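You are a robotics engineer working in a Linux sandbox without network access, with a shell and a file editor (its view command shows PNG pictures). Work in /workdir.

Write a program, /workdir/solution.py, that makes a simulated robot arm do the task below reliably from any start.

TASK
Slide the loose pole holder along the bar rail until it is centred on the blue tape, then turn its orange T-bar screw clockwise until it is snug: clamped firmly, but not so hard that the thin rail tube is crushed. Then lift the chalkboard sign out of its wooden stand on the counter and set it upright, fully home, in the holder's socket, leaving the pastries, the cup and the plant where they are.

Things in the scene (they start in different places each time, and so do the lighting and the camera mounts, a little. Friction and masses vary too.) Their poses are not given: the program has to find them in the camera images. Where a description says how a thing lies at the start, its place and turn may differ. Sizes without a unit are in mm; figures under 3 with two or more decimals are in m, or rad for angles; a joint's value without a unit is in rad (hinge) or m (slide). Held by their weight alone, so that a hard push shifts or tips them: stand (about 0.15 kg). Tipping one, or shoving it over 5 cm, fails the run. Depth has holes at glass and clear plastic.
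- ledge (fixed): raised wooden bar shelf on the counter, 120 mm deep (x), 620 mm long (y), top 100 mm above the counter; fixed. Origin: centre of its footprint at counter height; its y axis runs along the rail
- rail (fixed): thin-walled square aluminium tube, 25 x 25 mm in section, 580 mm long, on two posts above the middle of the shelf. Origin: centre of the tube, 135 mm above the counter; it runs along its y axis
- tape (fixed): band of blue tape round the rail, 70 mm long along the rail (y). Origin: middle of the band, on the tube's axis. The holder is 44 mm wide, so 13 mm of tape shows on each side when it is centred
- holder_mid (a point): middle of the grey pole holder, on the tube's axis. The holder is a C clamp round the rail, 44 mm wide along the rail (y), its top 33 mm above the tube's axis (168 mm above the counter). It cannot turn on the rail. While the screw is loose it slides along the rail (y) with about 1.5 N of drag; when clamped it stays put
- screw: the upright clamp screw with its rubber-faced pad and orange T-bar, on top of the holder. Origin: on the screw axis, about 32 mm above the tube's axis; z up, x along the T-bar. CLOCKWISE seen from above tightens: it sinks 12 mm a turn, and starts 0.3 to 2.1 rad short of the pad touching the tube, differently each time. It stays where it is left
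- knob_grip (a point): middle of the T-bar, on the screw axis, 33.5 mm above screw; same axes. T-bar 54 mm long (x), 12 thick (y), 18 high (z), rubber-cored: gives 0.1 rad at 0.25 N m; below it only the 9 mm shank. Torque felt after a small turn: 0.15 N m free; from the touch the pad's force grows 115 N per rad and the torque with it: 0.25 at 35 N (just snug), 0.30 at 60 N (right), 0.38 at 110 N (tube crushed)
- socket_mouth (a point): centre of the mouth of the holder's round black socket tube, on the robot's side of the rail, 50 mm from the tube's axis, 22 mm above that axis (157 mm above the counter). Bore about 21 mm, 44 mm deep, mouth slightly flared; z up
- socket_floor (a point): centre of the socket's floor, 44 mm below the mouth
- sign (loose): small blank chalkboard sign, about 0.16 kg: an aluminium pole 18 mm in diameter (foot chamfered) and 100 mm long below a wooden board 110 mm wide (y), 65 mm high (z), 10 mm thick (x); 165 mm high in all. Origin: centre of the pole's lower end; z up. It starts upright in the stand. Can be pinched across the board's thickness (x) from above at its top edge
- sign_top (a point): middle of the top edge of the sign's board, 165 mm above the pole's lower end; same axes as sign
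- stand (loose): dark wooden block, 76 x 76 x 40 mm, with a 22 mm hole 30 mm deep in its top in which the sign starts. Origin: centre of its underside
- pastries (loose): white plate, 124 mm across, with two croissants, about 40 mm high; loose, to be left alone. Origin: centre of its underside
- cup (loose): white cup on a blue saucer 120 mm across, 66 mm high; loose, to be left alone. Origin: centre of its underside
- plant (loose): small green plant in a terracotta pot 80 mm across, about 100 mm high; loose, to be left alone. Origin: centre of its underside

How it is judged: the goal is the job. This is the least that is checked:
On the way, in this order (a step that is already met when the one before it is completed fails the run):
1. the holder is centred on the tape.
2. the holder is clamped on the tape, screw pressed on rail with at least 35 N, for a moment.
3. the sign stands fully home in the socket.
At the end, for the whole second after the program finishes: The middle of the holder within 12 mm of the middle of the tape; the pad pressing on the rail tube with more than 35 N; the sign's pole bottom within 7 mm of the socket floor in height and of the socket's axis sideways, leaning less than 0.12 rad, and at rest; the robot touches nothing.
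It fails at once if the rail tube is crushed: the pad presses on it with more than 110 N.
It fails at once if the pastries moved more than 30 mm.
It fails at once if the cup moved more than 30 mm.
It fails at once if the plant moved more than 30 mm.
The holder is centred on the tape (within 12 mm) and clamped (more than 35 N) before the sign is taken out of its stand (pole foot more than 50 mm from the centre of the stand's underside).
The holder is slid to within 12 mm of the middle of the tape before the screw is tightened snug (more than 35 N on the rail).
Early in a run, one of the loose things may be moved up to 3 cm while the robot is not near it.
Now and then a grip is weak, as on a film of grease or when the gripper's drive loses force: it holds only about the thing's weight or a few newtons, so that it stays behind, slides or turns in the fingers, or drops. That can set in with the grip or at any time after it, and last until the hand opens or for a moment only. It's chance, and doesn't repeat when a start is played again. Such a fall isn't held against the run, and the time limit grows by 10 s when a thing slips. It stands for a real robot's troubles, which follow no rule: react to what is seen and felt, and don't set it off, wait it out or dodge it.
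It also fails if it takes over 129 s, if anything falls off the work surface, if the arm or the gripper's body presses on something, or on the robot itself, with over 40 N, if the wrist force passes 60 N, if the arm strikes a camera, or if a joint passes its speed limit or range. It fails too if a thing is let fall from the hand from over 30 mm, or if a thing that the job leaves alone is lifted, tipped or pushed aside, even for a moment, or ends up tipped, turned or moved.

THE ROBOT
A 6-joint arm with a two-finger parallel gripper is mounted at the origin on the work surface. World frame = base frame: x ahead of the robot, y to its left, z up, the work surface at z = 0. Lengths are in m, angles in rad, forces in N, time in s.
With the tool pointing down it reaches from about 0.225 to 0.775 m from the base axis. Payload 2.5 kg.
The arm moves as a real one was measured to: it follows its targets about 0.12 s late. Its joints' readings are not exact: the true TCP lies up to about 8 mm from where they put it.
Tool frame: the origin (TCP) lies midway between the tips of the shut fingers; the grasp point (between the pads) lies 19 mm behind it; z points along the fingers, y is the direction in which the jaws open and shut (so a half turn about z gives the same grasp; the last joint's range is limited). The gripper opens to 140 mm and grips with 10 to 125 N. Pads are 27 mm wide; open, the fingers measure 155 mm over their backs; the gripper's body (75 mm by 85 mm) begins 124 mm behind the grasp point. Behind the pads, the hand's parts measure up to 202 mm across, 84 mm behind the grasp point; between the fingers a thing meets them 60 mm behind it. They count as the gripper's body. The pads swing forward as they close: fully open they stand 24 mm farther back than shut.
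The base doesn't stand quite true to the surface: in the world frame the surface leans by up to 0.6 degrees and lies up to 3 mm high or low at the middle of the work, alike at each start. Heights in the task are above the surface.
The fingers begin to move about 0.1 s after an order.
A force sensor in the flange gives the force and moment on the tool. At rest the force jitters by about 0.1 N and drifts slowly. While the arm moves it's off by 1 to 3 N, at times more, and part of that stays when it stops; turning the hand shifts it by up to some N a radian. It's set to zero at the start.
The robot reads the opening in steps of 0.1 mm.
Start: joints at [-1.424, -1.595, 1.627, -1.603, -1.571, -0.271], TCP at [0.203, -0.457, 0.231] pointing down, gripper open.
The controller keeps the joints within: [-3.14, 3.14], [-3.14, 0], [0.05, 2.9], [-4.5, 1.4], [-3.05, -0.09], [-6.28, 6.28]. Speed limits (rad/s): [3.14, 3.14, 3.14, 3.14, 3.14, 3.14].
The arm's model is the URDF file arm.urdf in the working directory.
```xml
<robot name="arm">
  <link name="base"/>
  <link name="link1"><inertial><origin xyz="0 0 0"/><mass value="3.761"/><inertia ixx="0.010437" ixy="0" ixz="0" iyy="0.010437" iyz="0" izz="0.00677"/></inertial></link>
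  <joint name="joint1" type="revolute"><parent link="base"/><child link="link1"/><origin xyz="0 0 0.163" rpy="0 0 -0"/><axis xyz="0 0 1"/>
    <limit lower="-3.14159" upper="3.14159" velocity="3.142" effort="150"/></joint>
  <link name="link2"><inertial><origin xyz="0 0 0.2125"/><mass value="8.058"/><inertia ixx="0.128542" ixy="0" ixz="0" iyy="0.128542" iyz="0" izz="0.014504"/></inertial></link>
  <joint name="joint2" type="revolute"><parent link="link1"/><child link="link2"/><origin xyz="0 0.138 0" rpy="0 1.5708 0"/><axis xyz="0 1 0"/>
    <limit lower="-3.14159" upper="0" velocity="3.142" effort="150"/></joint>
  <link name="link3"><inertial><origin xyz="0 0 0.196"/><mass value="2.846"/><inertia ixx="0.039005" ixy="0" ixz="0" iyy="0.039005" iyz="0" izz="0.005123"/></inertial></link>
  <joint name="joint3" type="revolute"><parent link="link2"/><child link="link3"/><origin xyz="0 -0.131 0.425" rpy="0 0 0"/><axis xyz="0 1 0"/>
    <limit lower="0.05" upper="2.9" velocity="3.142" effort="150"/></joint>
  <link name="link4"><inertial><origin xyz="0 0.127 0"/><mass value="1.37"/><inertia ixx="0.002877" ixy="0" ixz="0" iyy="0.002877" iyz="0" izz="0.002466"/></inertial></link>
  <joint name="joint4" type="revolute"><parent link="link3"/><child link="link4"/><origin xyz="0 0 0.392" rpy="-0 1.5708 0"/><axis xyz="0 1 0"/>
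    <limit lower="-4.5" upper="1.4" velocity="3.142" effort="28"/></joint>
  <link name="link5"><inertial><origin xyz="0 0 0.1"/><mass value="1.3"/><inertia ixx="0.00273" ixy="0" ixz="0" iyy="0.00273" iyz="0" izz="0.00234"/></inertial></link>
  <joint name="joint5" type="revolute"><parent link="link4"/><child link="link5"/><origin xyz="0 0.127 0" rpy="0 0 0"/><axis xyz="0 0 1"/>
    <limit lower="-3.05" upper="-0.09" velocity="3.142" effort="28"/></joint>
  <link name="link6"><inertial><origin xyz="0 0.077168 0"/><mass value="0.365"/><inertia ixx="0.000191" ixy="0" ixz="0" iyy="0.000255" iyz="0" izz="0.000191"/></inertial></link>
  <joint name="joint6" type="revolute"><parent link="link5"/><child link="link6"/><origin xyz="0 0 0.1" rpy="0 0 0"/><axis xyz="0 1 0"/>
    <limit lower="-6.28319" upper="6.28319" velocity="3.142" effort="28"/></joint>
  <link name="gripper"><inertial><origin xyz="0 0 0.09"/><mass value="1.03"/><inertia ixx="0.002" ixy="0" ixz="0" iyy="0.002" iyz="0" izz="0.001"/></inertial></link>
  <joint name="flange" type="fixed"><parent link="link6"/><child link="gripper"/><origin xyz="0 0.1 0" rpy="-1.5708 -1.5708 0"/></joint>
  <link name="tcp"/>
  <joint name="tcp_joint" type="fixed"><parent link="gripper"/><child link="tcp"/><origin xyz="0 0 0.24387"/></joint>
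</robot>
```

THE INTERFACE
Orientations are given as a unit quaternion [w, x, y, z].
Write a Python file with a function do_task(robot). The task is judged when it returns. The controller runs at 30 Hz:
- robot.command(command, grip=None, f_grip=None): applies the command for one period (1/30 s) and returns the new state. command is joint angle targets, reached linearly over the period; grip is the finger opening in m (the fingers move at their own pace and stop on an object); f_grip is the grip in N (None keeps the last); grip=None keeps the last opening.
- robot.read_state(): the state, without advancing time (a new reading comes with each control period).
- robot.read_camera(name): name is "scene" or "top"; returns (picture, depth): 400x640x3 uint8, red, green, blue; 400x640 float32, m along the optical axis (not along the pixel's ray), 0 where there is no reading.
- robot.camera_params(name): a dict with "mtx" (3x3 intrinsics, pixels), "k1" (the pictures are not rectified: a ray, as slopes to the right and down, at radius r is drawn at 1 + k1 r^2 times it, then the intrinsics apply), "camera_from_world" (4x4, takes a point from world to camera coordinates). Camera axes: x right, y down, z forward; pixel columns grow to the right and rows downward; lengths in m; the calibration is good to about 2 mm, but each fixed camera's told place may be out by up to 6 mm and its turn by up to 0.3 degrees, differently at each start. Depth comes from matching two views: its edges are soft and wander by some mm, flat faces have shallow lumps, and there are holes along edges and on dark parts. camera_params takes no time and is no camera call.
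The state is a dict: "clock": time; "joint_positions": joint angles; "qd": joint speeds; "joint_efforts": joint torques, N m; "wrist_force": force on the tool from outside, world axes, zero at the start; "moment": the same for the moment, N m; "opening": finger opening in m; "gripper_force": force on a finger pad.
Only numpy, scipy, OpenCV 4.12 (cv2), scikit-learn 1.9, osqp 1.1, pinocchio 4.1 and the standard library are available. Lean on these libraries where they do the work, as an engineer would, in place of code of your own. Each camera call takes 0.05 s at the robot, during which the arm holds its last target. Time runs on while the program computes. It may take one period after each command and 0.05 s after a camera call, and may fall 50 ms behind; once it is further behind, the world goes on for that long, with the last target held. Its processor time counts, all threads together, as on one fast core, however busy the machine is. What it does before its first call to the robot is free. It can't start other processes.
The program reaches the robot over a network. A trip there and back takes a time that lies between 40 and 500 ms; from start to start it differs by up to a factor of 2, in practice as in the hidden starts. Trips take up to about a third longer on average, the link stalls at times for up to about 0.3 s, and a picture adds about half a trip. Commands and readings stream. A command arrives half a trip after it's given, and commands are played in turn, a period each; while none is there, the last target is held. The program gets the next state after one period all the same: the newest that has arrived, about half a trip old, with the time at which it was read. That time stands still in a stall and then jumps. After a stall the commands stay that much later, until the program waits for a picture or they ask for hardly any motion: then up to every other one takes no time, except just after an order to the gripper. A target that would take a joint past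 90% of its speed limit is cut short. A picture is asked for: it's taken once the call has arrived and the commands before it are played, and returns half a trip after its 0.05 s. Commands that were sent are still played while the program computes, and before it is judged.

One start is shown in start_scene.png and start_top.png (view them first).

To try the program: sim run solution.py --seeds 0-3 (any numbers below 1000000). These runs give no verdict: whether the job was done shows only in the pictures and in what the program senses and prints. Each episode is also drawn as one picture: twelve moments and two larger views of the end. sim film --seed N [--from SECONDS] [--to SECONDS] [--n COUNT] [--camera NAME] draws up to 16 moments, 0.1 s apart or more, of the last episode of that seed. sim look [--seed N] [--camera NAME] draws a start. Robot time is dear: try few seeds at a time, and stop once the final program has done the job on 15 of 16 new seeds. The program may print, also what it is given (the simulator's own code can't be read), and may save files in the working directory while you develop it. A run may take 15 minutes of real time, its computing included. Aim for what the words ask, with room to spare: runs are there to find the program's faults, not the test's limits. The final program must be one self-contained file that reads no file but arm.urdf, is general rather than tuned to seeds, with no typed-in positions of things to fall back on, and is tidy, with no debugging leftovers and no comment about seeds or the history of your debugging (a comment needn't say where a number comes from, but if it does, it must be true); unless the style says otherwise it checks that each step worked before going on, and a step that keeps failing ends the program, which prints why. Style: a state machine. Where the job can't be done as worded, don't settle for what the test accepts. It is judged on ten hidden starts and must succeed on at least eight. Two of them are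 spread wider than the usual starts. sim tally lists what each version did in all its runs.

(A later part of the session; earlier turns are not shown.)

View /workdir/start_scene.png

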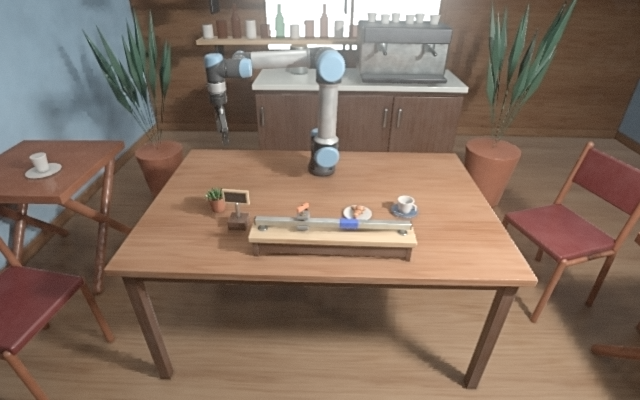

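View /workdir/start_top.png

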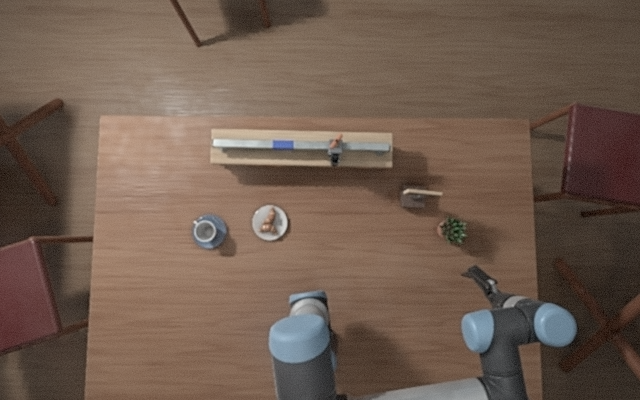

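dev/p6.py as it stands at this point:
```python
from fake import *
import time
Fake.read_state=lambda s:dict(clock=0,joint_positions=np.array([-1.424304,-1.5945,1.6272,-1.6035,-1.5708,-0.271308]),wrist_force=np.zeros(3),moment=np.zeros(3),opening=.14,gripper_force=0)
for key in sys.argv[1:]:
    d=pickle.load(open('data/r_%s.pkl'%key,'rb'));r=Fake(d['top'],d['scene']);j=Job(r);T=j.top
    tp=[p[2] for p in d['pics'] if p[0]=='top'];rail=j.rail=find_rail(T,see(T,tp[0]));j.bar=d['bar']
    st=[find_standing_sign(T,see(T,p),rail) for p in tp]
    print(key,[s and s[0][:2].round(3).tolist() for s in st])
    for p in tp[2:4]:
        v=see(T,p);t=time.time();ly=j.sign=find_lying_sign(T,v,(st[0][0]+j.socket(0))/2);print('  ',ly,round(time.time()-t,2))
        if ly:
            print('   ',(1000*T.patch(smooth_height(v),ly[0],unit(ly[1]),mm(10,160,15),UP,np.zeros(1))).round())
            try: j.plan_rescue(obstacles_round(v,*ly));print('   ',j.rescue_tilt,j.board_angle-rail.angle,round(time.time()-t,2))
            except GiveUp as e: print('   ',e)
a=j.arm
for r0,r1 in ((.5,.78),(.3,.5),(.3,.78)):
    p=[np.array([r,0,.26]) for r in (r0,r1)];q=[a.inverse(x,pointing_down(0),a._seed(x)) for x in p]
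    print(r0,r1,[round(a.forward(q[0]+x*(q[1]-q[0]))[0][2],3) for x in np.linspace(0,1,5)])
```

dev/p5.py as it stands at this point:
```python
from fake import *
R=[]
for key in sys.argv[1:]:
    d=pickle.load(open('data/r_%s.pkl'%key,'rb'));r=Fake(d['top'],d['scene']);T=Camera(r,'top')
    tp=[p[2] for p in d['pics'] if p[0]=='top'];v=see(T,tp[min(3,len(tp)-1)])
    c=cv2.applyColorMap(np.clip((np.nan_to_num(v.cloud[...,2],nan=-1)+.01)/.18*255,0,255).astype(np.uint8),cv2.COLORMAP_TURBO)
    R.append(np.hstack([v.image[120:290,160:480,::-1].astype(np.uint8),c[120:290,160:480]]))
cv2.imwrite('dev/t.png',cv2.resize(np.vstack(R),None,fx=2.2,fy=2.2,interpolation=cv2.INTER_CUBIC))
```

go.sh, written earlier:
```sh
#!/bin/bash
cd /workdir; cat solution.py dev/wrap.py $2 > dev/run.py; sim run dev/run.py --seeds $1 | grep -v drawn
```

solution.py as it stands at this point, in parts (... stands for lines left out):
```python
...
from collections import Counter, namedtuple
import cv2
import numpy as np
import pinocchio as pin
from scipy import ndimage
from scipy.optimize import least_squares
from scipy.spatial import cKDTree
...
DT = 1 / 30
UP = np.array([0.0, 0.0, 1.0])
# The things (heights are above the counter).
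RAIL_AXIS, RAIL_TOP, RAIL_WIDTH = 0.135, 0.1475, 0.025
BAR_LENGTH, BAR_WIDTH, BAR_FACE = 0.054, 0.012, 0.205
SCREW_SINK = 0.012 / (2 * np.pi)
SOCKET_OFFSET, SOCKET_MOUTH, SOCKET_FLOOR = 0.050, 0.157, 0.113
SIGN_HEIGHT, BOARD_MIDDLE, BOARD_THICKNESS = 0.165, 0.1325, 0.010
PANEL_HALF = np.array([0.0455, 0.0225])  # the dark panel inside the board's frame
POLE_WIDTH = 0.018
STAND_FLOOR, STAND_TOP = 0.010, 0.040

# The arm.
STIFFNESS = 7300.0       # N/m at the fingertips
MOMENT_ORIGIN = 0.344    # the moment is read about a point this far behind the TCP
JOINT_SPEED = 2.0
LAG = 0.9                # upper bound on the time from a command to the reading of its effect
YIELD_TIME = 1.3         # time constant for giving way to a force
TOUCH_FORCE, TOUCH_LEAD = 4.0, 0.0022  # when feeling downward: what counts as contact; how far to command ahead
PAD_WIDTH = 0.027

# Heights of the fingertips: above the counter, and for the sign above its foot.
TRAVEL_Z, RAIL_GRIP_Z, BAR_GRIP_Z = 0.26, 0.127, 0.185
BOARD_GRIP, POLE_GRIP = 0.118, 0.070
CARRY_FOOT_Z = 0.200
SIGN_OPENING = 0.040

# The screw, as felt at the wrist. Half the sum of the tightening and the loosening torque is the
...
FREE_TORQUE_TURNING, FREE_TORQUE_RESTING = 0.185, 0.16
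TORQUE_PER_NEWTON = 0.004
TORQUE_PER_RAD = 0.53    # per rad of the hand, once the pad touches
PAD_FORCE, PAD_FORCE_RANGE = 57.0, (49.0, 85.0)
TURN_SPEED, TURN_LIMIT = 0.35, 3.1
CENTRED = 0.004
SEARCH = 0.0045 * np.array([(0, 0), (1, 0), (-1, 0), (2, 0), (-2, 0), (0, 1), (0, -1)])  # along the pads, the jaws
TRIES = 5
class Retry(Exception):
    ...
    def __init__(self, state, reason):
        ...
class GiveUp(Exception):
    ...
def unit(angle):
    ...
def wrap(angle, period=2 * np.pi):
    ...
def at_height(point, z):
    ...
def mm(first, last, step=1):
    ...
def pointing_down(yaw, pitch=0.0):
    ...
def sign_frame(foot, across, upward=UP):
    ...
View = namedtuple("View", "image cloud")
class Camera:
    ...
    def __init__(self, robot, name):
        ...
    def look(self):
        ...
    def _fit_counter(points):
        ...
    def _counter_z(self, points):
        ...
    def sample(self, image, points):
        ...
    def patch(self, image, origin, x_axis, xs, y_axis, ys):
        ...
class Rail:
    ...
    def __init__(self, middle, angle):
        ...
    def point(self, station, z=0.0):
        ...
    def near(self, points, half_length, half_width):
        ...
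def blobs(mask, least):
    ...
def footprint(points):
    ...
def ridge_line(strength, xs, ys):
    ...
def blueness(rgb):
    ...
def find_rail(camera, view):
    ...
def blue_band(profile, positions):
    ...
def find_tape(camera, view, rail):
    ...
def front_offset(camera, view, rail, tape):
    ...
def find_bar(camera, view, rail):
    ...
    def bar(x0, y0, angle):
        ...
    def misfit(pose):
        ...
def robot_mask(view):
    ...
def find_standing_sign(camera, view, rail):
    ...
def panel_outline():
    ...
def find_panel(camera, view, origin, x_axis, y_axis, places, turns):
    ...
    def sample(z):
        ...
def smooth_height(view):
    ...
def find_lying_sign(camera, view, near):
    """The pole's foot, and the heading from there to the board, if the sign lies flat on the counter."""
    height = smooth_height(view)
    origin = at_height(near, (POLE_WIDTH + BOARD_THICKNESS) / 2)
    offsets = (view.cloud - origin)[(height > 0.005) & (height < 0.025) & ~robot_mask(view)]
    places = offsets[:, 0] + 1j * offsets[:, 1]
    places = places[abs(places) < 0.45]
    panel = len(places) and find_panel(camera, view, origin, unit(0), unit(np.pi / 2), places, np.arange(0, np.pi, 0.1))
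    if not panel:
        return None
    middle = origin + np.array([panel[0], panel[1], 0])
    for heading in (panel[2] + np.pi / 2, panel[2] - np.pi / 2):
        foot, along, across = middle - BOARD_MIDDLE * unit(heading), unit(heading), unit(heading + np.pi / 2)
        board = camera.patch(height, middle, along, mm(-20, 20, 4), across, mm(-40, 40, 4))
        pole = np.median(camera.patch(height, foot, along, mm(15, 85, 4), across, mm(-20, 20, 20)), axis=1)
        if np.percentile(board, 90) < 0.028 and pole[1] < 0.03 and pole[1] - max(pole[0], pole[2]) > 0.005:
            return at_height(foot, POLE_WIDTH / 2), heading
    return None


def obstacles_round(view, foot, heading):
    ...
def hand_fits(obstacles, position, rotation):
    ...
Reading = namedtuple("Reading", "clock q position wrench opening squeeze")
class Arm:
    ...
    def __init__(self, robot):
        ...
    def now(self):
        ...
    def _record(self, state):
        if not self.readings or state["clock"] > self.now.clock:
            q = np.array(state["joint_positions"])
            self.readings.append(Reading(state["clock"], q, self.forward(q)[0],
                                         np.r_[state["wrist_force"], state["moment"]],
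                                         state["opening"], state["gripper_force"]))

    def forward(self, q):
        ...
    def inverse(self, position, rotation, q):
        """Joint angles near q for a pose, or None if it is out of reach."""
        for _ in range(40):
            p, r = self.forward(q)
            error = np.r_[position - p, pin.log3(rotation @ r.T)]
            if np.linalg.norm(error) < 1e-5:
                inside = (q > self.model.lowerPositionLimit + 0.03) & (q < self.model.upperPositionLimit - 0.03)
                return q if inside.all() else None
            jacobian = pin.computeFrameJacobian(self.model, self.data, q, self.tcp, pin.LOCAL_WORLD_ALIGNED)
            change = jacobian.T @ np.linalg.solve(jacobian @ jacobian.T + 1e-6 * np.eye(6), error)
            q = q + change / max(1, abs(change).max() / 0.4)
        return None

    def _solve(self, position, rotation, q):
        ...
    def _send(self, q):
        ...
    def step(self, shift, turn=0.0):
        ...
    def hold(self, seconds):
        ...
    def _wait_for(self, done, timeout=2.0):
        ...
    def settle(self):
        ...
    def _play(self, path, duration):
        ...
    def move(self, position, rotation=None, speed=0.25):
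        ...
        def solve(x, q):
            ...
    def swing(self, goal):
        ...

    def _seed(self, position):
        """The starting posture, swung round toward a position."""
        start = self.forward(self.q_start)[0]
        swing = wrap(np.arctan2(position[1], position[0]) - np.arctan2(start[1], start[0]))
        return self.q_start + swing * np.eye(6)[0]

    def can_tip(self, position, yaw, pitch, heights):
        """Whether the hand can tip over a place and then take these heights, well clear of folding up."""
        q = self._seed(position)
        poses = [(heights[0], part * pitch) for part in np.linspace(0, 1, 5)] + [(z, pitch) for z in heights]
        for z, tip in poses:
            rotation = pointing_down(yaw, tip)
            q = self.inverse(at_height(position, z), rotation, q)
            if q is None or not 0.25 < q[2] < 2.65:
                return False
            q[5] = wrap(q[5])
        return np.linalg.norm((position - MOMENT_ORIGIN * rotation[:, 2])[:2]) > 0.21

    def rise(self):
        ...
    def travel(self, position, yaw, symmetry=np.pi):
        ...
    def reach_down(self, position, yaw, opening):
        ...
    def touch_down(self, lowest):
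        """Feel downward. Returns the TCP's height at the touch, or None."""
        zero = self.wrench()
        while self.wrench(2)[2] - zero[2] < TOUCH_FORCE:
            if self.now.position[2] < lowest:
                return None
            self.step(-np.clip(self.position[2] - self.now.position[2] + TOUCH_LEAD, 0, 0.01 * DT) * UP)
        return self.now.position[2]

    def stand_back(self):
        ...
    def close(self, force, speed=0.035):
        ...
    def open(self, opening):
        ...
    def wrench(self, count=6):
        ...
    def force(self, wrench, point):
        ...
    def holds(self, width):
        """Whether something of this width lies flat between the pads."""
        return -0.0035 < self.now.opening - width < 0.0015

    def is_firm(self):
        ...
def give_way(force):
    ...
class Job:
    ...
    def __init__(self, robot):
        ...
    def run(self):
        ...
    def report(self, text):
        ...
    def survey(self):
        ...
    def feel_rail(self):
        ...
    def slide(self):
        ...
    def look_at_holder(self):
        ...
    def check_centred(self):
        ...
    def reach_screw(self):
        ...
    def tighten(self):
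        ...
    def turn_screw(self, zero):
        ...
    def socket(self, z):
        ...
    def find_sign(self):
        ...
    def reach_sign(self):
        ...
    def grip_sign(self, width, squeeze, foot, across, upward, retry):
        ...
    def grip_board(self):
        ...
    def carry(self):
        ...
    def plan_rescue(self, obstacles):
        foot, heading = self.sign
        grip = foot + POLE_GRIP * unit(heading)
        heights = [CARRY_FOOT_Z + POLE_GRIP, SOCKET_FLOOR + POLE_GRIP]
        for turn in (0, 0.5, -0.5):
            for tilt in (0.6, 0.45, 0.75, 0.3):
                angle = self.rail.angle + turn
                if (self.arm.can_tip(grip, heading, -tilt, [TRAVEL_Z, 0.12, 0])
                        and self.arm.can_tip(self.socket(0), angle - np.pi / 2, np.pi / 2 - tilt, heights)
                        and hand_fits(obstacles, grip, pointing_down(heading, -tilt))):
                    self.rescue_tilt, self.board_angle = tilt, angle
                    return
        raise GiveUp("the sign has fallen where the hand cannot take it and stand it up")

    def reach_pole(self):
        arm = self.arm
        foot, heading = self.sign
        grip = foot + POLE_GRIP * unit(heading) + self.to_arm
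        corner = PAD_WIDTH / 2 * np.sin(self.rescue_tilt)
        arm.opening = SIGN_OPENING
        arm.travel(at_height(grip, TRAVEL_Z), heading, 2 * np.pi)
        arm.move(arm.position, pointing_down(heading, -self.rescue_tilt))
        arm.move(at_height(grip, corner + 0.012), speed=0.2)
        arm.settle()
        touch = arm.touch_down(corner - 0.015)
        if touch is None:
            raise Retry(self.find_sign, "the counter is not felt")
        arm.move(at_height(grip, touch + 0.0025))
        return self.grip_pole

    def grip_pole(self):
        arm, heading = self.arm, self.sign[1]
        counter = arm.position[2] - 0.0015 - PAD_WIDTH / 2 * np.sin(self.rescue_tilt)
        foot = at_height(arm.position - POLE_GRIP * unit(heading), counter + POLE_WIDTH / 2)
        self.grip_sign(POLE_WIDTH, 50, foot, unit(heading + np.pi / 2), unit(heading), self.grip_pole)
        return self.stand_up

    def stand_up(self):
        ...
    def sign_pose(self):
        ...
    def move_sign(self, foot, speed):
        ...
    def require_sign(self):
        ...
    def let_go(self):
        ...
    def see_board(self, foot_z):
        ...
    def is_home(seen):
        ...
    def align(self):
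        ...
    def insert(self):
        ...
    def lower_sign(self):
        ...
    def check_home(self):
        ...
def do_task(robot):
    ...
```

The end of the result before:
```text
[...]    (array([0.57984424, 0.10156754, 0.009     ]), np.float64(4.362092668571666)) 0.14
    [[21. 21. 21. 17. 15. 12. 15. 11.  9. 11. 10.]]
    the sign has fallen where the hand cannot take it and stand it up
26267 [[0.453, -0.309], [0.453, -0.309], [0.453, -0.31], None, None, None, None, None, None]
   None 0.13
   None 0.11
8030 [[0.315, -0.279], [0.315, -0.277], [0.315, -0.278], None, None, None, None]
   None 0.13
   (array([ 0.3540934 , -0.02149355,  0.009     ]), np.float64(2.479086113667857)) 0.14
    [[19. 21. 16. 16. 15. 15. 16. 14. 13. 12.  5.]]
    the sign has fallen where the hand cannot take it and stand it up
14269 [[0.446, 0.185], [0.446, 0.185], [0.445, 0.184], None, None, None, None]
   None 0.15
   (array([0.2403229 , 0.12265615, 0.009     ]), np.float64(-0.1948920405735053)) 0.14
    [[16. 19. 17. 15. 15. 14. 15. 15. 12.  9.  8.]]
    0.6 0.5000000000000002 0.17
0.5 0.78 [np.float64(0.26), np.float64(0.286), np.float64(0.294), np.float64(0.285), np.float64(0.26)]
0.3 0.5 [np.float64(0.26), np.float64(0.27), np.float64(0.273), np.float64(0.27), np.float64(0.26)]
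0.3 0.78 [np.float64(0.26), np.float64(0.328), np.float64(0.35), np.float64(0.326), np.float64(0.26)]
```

```bash
cd /workdir; cat >> dev/p6.py <<'E'
for key in sys.argv[1:]:
    d=pickle.load(open('data/r_%s.pkl'%key,'rb'));r=Fake(d['top'],d['scene']);j=Job(r);T=j.top
    tp=[p[2] for p in d['pics'] if p[0]=='top'];rail=j.rail=find_rail(T,see(T,tp[0]));j.bar=d['bar']
    v=see(T,tp[3]);ly=find_lying_sign(T,v,j.socket(0))
    if not ly: continue
    foot,h=ly;g=foot+.07*unit(h);ob=obstacles_round(v,*ly);print(key,g.round(2),j.socket(0).round(2))
    for t in (.15,.3,.45,.6,.75): print('  ',t,j.arm.can_tip(g,h,-t,[.26,.12,0]),hand_fits(ob,g,pointing_down(h,-t)),[int(j.arm.can_tip(j.socket(0),rail.angle+k-np.pi/2,np.pi/2-t,[.27,.183])) for k in (-.8,-.4,0,.4,.8)])
E
python3 dev/p6.py 1185 12830 8030 14269 | tail -24
```

```text
1185 [0.32 0.17 0.01] [0.47 0.05 0.  ]
   0.15 True True [1, 0, 0, 0, 1]
   0.3 False True [1, 1, 0, 0, 1]
   0.45 False True [1, 1, 0, 0, 1]
   0.6 False True [1, 1, 0, 0, 1]
   0.75 False True [1, 1, 1, 1, 1]
12830 [0.56 0.04 0.01] [0.59 0.03 0.  ]
   0.15 True False [1, 1, 0, 1, 1]
   0.3 True False [1, 1, 1, 1, 1]
   0.45 True False [1, 1, 1, 1, 1]
   0.6 True False [1, 1, 1, 1, 1]
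   0.75 True False [1, 1, 1, 1, 1]
8030 [0.3  0.02 0.01] [0.49 0.19 0.  ]
   0.15 True True [1, 1, 0, 0, 0]
   0.3 False True [1, 1, 1, 0, 0]
   0.45 False True [1, 1, 1, 0, 0]
   0.6 False True [1, 1, 1, 0, 1]
   0.75 False True [1, 1, 1, 1, 1]
14269 [0.31 0.11 0.01] [0.51 0.06 0.  ]
   0.15 True True [1, 0, 0, 0, 1]
   0.3 True True [1, 0, 0, 0, 1]
   0.45 True True [1, 1, 0, 0, 1]
   0.6 True True [1, 1, 0, 1, 1]
   0.75 True False [1, 1, 1, 1, 1]
```

```bash
cd /workdir; cat > dev/ed.py <<'E'
s=open('solution.py').read()
def rep(a,b):
    global s
    assert s.count(a)==1,(s.count(a),a)
    s=s.replace(a,b)
def between(a,b,new):
    global s
    i=s.index(a);j=s.index(b,i);s=s[:i]+new+s[j:]
def save(): open('solution.py','w').write(s)
E
cat > dev/x.py <<'E'
from ed import *
rep('''    def can_tip(self, position, yaw, pitch, heights):
        """Whether the hand can tip over a place and then take these heights, well clear of folding up."""''','''    def can_tip(self, position, yaw, pitch, heights, obstacles):
        """Whether the hand can tip over a place and go down through these heights with the wrist clear."""''')
rep('''            rotation = pointing_down(yaw, tip)
            q = self.inverse(at_height(position, z), rotation, q)
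''','''            q = self.inverse(at_height(position, z), pointing_down(yaw, tip), q)
''')
rep('''        return np.linalg.norm((position - MOMENT_ORIGIN * rotation[:, 2])[:2]) > 0.21
''','''        self.forward(q)
        wrist = np.array([self.data.oMi[joint].translation for joint in (4, 5, 6)])
        return np.linalg.norm(wrist[2, :2]) > 0.21 and cKDTree(wrist).query(obstacles)[0].min() > 0.09
''')
rep("for turn in (0, 0.5, -0.5):","for turn in (0, 0.4, -0.4, 0.8, -0.8):")
rep("(0.6, 0.45, 0.75, 0.3)","(0.6, 0.45, 0.75, 0.3, 0.15)")
rep("[TRAVEL_Z, 0.12, 0])","[TRAVEL_Z, 0.12, 0], obstacles)")
rep("np.pi / 2 - tilt, heights)","np.pi / 2 - tilt, heights, obstacles)")
rep("POLE_WIDTH = 0.018\n","POLE_WIDTH, POLE_LENGTH = 0.018, 0.100\nLYING_SLOPE = (POLE_WIDTH - BOARD_THICKNESS) / 2 / (SIGN_HEIGHT - POLE_LENGTH)  # it lies on pole and top edge\n")
rep('''        foot = at_height(arm.position - POLE_GRIP * unit(heading), counter + POLE_WIDTH / 2)
        self.grip_sign(POLE_WIDTH, 50, foot, unit(heading + np.pi / 2), unit(heading), self.grip_pole)
''','''        foot = at_height(arm.position - POLE_GRIP * unit(heading), counter + POLE_WIDTH / 2 + LYING_SLOPE * POLE_LENGTH)
        upward = np.cos(LYING_SLOPE) * unit(heading) - np.sin(LYING_SLOPE) * UP
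        self.grip_sign(POLE_WIDTH, 50, foot, unit(heading + np.pi / 2), upward, self.grip_pole)
''')
save()
E
python3 dev/x.py; dev/go.sh 21-22 dev/drop.py
```

```text
seed 21: ran (59.86 s, 1.0 s of it while the program computed)
  peaks (forces smoothed over 0.04 s; joint_speed as a share of its limit): {'wrist_N': 25.48, 'joint_speed': 0.62}
  printed:
     22.4 s  holder centred, 0.7 mm off
     33.9 s  clamped after 1.64 rad: 0.422 N m, about 65 N
    DROP at [ 0.395 -0.059  0.2  ] 0.53
     47.6 s  align: the sign has slipped out of the hand; going to find_sign
     49.6 s  find_sign: the sign is seen neither in its stand nor flat on the counter; going to find_sign
     51.6 s  find_sign: the sign is seen neither in its stand nor flat on the counter; going to find_sign
     53.6 s  find_sign: the sign is seen neither in its stand nor flat on the counter; going to find_sign
     55.4 s  find_sign: the sign is seen neither in its stand nor flat on the counter; going to find_sign
     57.2 s  STOPPED: find_sign keeps failing: the sign is seen neither in its stand nor flat on the counter
    key 8030 to_arm [-7.1 -4.8  0. ] to_front [-0.7 -6.6  6.5]
seed 22: ran (62.15 s, 1.04 s of it while the program computed)
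  peaks (forces smoothed over 0.04 s; joint_speed as a share of its limit): {'wrist_N': 21.64, 'joint_speed': 0.62}
  printed:
     20.9 s  holder centred, -1.7 mm off
     33.8 s  clamped after 2.06 rad: 0.397 N m, about 59 N
    DROP at [0.452 0.174 0.2  ] 0.13
     47.8 s  align: the sign has slipped out of the hand; going to find_sign
     49.7 s  find_sign: the sign is seen neither in its stand nor flat on the counter; going to find_sign
     52.0 s  find_sign: the sign is seen neither in its stand nor flat on the counter; going to find_sign
     54.3 s  find_sign: the sign is seen neither in its stand nor flat on the counter; going to find_sign
     56.7 s  find_sign: the sign is seen neither in its stand nor flat on the counter; going to find_sign
     59.1 s  STOPPED: find_sign keeps failing: the sign is seen neither in its stand nor flat on the counter
    key 14269 to_arm [-1.5  3.9  0. ] to_front [-0.2  6.7  5.7]
2 run
```

```bash
cd /workdir; python3 dev/p5.py 8030 14269
```

View /workdir/dev/t.png

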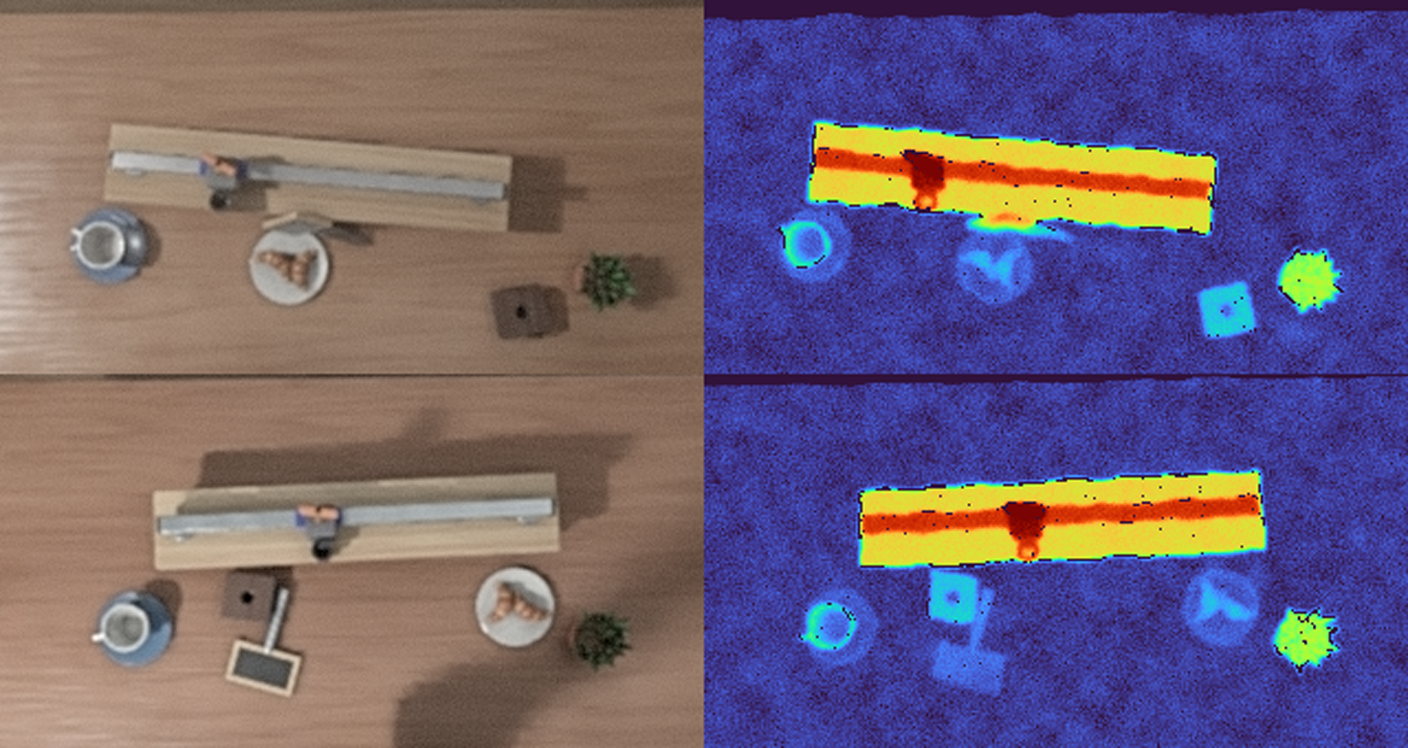

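```bash
cd /workdir; cat > dev/x.py <<'E'
from ed import *
rep("pole[1] < 0.03 and pole[1] - max(pole[0], pole[2]) > 0.005","0.01 < pole[1] < 0.028 and pole[1] - min(pole[0], pole[2]) > 0.007")
rep("    for heading in (panel[2] + np.pi / 2, panel[2] - np.pi / 2):\n","    found = []\n    for heading in (panel[2] + np.pi / 2, panel[2] - np.pi / 2):\n")
rep('''            return at_height(foot, POLE_WIDTH / 2), heading
    return None
''','''            found.append((at_height(foot, POLE_WIDTH / 2), heading))
    return found[0] if len(found) == 1 else None
''')
save()
E
python3 dev/x.py; dev/go.sh 22-24 dev/drop.py | grep -v "seen neither"
```

```text
seed 22: stopped at 129.01 s: out of time (129.01 s, 1.37 s of it while the program computed)
  peaks (forces smoothed over 0.04 s; joint_speed as a share of its limit): {'wrist_N': 40.6, 'joint_speed': 0.63}
  printed:
     20.9 s  holder centred, -1.8 mm off
     33.7 s  clamped after 2.05 rad: 0.399 N m, about 60 N
    DROP at [0.451 0.173 0.2  ] 0.13
     47.5 s  align: the sign has slipped out of the hand; going to find_sign
     65.0 s  grip_pole: the sign is not in the hand; going to find_sign
     83.4 s  grip_pole: the sign is not in the hand; going to find_sign
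    102.0 s  grip_pole: the sign is not in the hand; going to find_sign
    120.5 s  grip_pole: the sign is not in the hand; going to find_sign
seed 23: ran (107.95 s, 0.8 s of it while the program computed)
  peaks (forces smoothed over 0.04 s; joint_speed as a share of its limit): {'wrist_N': 28.97, 'joint_speed': 0.62}
  printed:
     21.3 s  holder centred, 0.2 mm off
     34.1 s  clamped after 2.16 rad: 0.406 N m, about 62 N
    DROP at [ 0.467 -0.061  0.2  ] 0.16
     46.9 s  align: the sign has slipped out of the hand; going to find_sign
     64.9 s  grip_pole: the grip is weak; going to grip_pole
     67.3 s  grip_pole: the sign is not in the hand; going to find_sign
     85.5 s  grip_pole: the sign is not in the hand; going to find_sign
    103.7 s  grip_pole: the grip is weak; going to grip_pole
    106.2 s  STOPPED: grip_pole keeps failing: the sign is not in the hand
    key 16395 to_arm [-2.   6.7  0. ] to_front [0.9 8.8 5.2]
seed 24: ran (129.88 s, 1.2 s of it while the program computed)
  peaks (forces smoothed over 0.04 s; joint_speed as a share of its limit): {'wrist_N': 38.53, 'joint_speed': 0.62}
  printed:
     21.7 s  holder centred, 0.0 mm off
     33.7 s  clamped after 1.63 rad: 0.391 N m, about 58 N
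    DROP at [ 0.437 -0.162  0.2  ] 0.36
     47.5 s  align: the sign has slipped out of the hand; going to find_sign
     66.9 s  grip_pole: the sign is not in the hand; going to find_sign
     86.5 s  grip_pole: the sign is not in the hand; going to find_sign
    105.8 s  grip_pole: the sign is not in the hand; going to find_sign
    125.4 s  grip_pole: the grip is weak; going to grip_pole
    128.1 s  STOPPED: grip_pole keeps failing: the grip is weak
    key 9063 to_arm [ 3.8 -7.1  0. ] to_front [ 0.1 -7.8  2.2]
3 run
```

```bash
cd /workdir; python3 dev/plot.py data/r_16395.pkl dev/t.png 54 68; python3 dev/plot.py data/r_9063.pkl dev/s.png 56 68; python3 - <<'E'
import pickle,numpy as np
np.set_printoptions(linewidth=200,suppress=True,precision=4)
for k,a,b in (('16395',57,65),('9063',59,67)):
    L=pickle.load(open('data/r_%s.pkl'%k,'rb'))['log'];print(L[(L[:,0]>a)&(L[:,0]<b)][::8][:,[0,4,8,10,11,12,16,17]])
E
```

View /workdir/dev/t.png

```text
[[57.0083  0.0084  0.0106 -3.2807  2.5617  0.252   0.04    0.    ]
 [57.25    0.0077  0.0099 -3.5395  2.9568  0.6755  0.04    0.    ]
 [57.5167  0.0066  0.0088 -2.7654  3.2405  0.1725  0.04    0.    ]
 [57.8083  0.0058  0.008  -3.2384  2.9758  0.633   0.04    0.    ]
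 [58.0667  0.0046  0.0068 -3.4316  2.8512  0.6465  0.04    0.    ]
 [58.3583  0.0037  0.0059 -2.9406  3.6471  0.3414  0.04    0.    ]
 [58.6417  0.0028  0.005  -3.5218  2.7858  0.3821  0.04    0.    ]
 [58.8917  0.0019  0.0041 -3.525   2.7551 -0.0857  0.04    0.    ]
 [59.15    0.0008  0.003  -3.5287  2.6858  0.4798  0.04    0.    ]
 [59.425  -0.      0.0022 -3.4175  2.5479  0.4624  0.04    0.    ]
 [59.6583 -0.0008  0.0014 -3.574   2.8503  0.5869  0.04    0.    ]
 [59.925  -0.002   0.0002 -3.1071  2.7972 -0.0982  0.04    0.    ]
 [60.2333 -0.003  -0.0008 -3.0711  2.9374  0.4071  0.04    0.    ]
 [60.5083 -0.0038 -0.0016 -3.453   3.0501  0.34    0.04    0.    ]
 [60.7583 -0.0048 -0.0026 -3.5879  2.7981  1.2591  0.04    0.    ]
 [60.9417 -0.0052 -0.003  -3.1561  2.7059  0.6133  0.04    0.    ]
 [61.2667 -0.0067 -0.0045 -3.0369  2.3232  1.0613  0.04    0.3289]
 [61.55   -0.0053 -0.0049 -4.3161  3.3461  5.5651  0.04    2.8944]
 [61.8333 -0.0023 -0.0054 -8.7319  4.156  24.4409  0.04   11.9271]
 [62.0833 -0.0023 -0.0052 -6.9761  3.7012 12.1657  0.04    6.1281]
 [62.3583 -0.0023 -0.0028 -3.1136  2.786  -0.6315  0.0392  0.    ]
 [62.5917 -0.0023 -0.0023 -3.1261  2.7553 -0.1904  0.031   0.    ]
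 [62.9083 -0.0023 -0.0023 -3.2963  2.6265 -0.2509  0.0203  0.    ]
 [63.1667 -0.0023 -0.0023 -3.3207  3.1481  0.8349  0.0152 38.9991]
 [63.3917 -0.0023 -0.0023 -3.1616  2.9167 -0.2413  0.0173  9.679 ]
 [63.6333 -0.0023 -0.0023 -3.2173  2.5437 -0.3955  0.0173  9.6402]
 [63.975  -0.0023 -0.0023 -3.2225  2.5629 -0.3963  0.0173  9.64  ]
 [64.2167 -0.0023 -0.0023 -3.4805  2.6194 -0.0472  0.0173  9.6386]
 [64.4583 -0.0023 -0.0023 -3.2139  2.8434 -0.1127  0.0173  9.6397]
 [64.75   -0.0023 -0.0023 -3.1575  3.1107 -0.1348  0.0173  9.6389]]
[[59.025   0.0087  0.0109  1.7101 -1.3708  1.1308  0.04    0.    ]
 [59.275   0.0073  0.0095  1.8306 -1.0313  1.4995  0.04    0.    ]
 [59.4917  0.0072  0.0094  1.7909 -1.3305  1.1167  0.04    0.    ]
 [59.8167  0.0056  0.0077  1.6796 -1.4931  0.1992  0.04    0.    ]
 [60.0833  0.005   0.0072  1.6167 -0.9858  0.057   0.04    0.    ]
 [60.3583  0.0045  0.0067  1.7568 -1.02    0.3932  0.04    0.    ]
 [60.5833  0.0031  0.0053  1.4709 -0.9584  0.5901  0.04    0.    ]
 [60.875   0.0027  0.0049  1.3368 -1.3778  0.9921  0.04    0.    ]
 [61.1583  0.0013  0.0035  1.5911 -1.5093  0.5407  0.04    0.    ]
 [61.3167  0.0008  0.003   1.806  -0.603   0.2199  0.04    0.    ]
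 [61.6917  0.0003  0.0023  1.3834 -1.2935  0.3621  0.04    0.    ]
 [61.9417 -0.0011  0.0011  1.6187 -0.9378  0.4543  0.04    0.    ]
 [62.2083 -0.0015  0.0007  1.777  -1.0711  0.5728  0.04    0.    ]
 [62.4917 -0.0026 -0.0006  1.7942 -1.504   0.4749  0.04    0.    ]
 [62.7583 -0.0035 -0.0013  1.5446 -0.8152  0.5272  0.04    0.    ]
 [62.9917 -0.0039 -0.0017  1.9175 -1.0396  0.4491  0.04    0.    ]
 [63.2333 -0.005  -0.0028  2.2571 -0.8487  0.4614  0.04    0.    ]
 [63.5167 -0.0058 -0.0036  1.9489 -1.1233 -0.0236  0.04    0.    ]
 [63.8167 -0.0063 -0.0041  0.9001 -0.3784  4.8395  0.04    2.2855]
 [64.075  -0.0035 -0.0046 -4.0179  3.6146 22.5686  0.04   11.0855]
 [64.3583 -0.0018 -0.0048 -6.662   4.6706 29.3191  0.04   14.2365]
 [64.6    -0.0018 -0.0049 -6.9273  5.0883 29.3562  0.04   14.6036]
 [64.9    -0.0018 -0.0027  1.3444 -1.4994  0.2528  0.04    0.    ]
 [65.1583 -0.0018 -0.0018  1.6676 -1.7523  0.0518  0.0332  0.    ]
 [65.4083 -0.0018 -0.0018  1.7431 -1.603   0.0362  0.0245  0.    ]
 [65.7    -0.0018 -0.0018  1.4398 -1.2978  1.7727  0.0156 32.5289]
 [65.9417 -0.0018 -0.0017  1.4499 -0.6648  2.2161  0.0144 49.3236]
 [66.2333 -0.0018 -0.0017  1.6502 -1.4856  2.2135  0.0144 49.3247]
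 [66.475  -0.0018 -0.0017  1.1601 -1.0349  2.1508  0.0144 49.3236]
 [66.7    -0.0018 -0.0017  1.5194 -1.1241  2.3931  0.0144 49.3234]
 [66.9417  0.0072 -0.0018  1.7133 -1.6792  0.1154  0.04    0.    ]]
```

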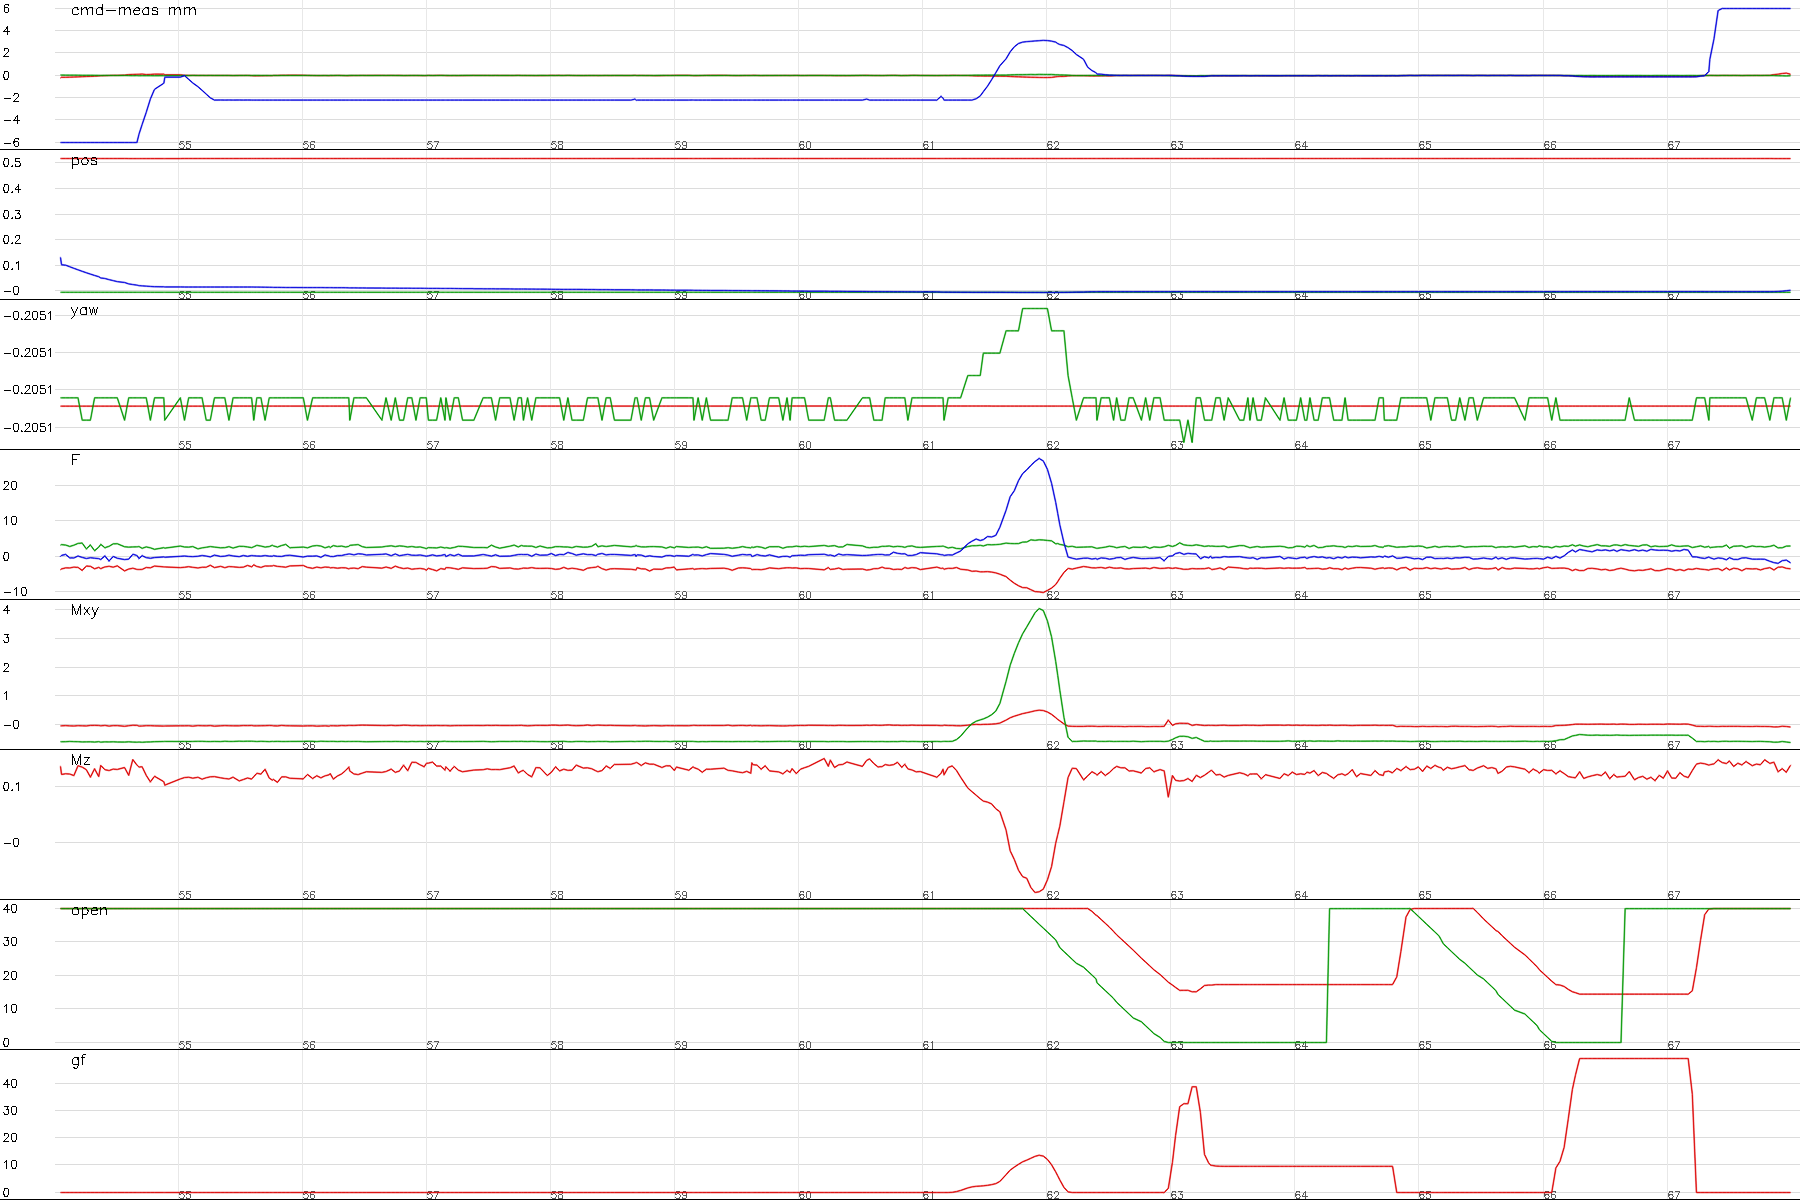

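```bash
cd /workdir; cat > dev/x.py <<'E'
from ed import *
rep('''        return -0.0035 < self.now.opening - width < 0.0015
''','''        return -0.002 - PAD_GIVE * self.grip_force < self.now.opening - width < 0.0015
''')
rep("PAD_WIDTH = 0.027\n","PAD_WIDTH = 0.027\nPAD_GIVE = 7e-5          # m of opening per N of grip, at the very tips\n")
rep("self.now.position[2] + TOUCH_LEAD, 0, 0.01 * DT)","self.now.position[2] + 0.8 * TOUCH_LEAD, 0, 0.01 * DT)")
rep("corner + 0.012","corner + 0.009")
rep("corner - 0.015","corner - 0.02")
rep("        arm.move(at_height(grip, touch + 0.0025))\n","        self.report(f'DBG touch {touch-corner:.4f} tilt {self.rescue_tilt} turn {self.board_angle-self.rail.angle:.1f}')\n        arm.move(at_height(grip, touch + 0.0025))\n")
save()
E
python3 dev/x.py; dev/go.sh 22-24 dev/drop.py | grep -v "seen neither"
```

```text
seed 22: ran (88.6 s, 0.34 s of it while the program computed)
  peaks (forces smoothed over 0.04 s; joint_speed as a share of its limit): {'wrist_N': 40.41, 'joint_speed': 0.63}
  printed:
     20.9 s  holder centred, -1.8 mm off
     33.8 s  clamped after 2.05 rad: 0.397 N m, about 59 N
    DROP at [0.451 0.173 0.2  ] 0.13
     47.8 s  align: the sign has slipped out of the hand; going to find_sign
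     62.8 s  DBG touch -0.0090 tilt 0.45 turn -0.4
     73.0 s  foot seen 1.9 mm aside, 9.5 mm high, lean -0.008
     83.4 s  DBG floor 4.8 at [-1.000e-01  1.000e-01  1.178e+02] [0.0007 0.0001 0.0048]
     86.3 s  done: the sign stands in the socket, its foot seen 0.3 mm aside and -1.8 mm high, leaning -0.006 rad
    key 14269 to_arm [-1.6  3.9  0. ] to_front [-0.2  6.8  5.5]
seed 23: stopped at 129.01 s: out of time (129.01 s, 0.57 s of it while the program computed)
  peaks (forces smoothed over 0.04 s; joint_speed as a share of its limit): {'wrist_N': 23.84, 'joint_speed': 0.63}
  printed:
     21.4 s  holder centred, -0.6 mm off
     34.9 s  clamped after 2.18 rad: 0.464 N m, about 76 N
    DROP at [ 0.467 -0.061  0.2  ] 0.16
     47.9 s  align: the sign has slipped out of the hand; going to find_sign
     63.5 s  DBG touch -0.0091 tilt 0.3 turn 0.0
     66.4 s  grip_pole: the grip is weak; going to grip_pole
     74.8 s  foot seen 21.3 mm aside, -3.7 mm high, lean 0.154
     75.8 s  align: the sign has turned 0.15 rad in the fingers; going to align
     76.7 s  foot seen -2.0 mm aside, 0.5 mm high, lean -0.014
     89.4 s  DBG floor 5.9 at [ -4.   -3.2 118.9] [-0.0002  0.005   0.0247]
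     92.2 s  check_home: the sign is not seen upright and home; going to find_sign
    108.5 s  DBG touch -0.0077 tilt 0.6 turn 0.0
    111.4 s  grip_pole: the grip is weak; going to grip_pole
    114.0 s  grip_pole: the grip is weak; going to grip_pole
    122.2 s  foot seen 4.4 mm aside, 6.7 mm high, lean 0.025
seed 24: ran (83.98 s, 0.29 s of it while the program computed)
  peaks (forces smoothed over 0.04 s; joint_speed as a share of its limit): {'wrist_N': 23.31, 'joint_speed': 0.62}
  printed:
     21.7 s  holder centred, -0.8 mm off
     33.6 s  clamped after 1.64 rad: 0.394 N m, about 59 N
    DROP at [ 0.434 -0.159  0.2  ] 0.36
     47.5 s  align: the sign has slipped out of the hand; going to find_sign
     63.9 s  DBG touch -0.0080 tilt 0.45 turn 0.4
     71.9 s  foot seen 18.6 mm aside, 56.5 mm high, lean 0.152
     73.2 s  align: the sign has turned 0.15 rad in the fingers; going to align
     74.1 s  foot seen 95.9 mm aside, 26.8 mm high, lean 0.489
     77.1 s  align: the sign has turned 0.49 rad in the fingers; going to align
     78.0 s  foot seen -56.0 mm aside, 15.3 mm high, lean -0.290
     79.8 s  align: the sign has turned -0.29 rad in the fingers; going to align
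     80.7 s  foot seen -34.5 mm aside, -8.2 mm high, lean -0.403
     82.2 s  STOPPED: align keeps failing: the sign has turned -0.40 rad in the fingers
    key 9063 to_arm [ 3.7 -6.9  0. ] to_front [ 0.  -7.8  2.4]
3 run
```

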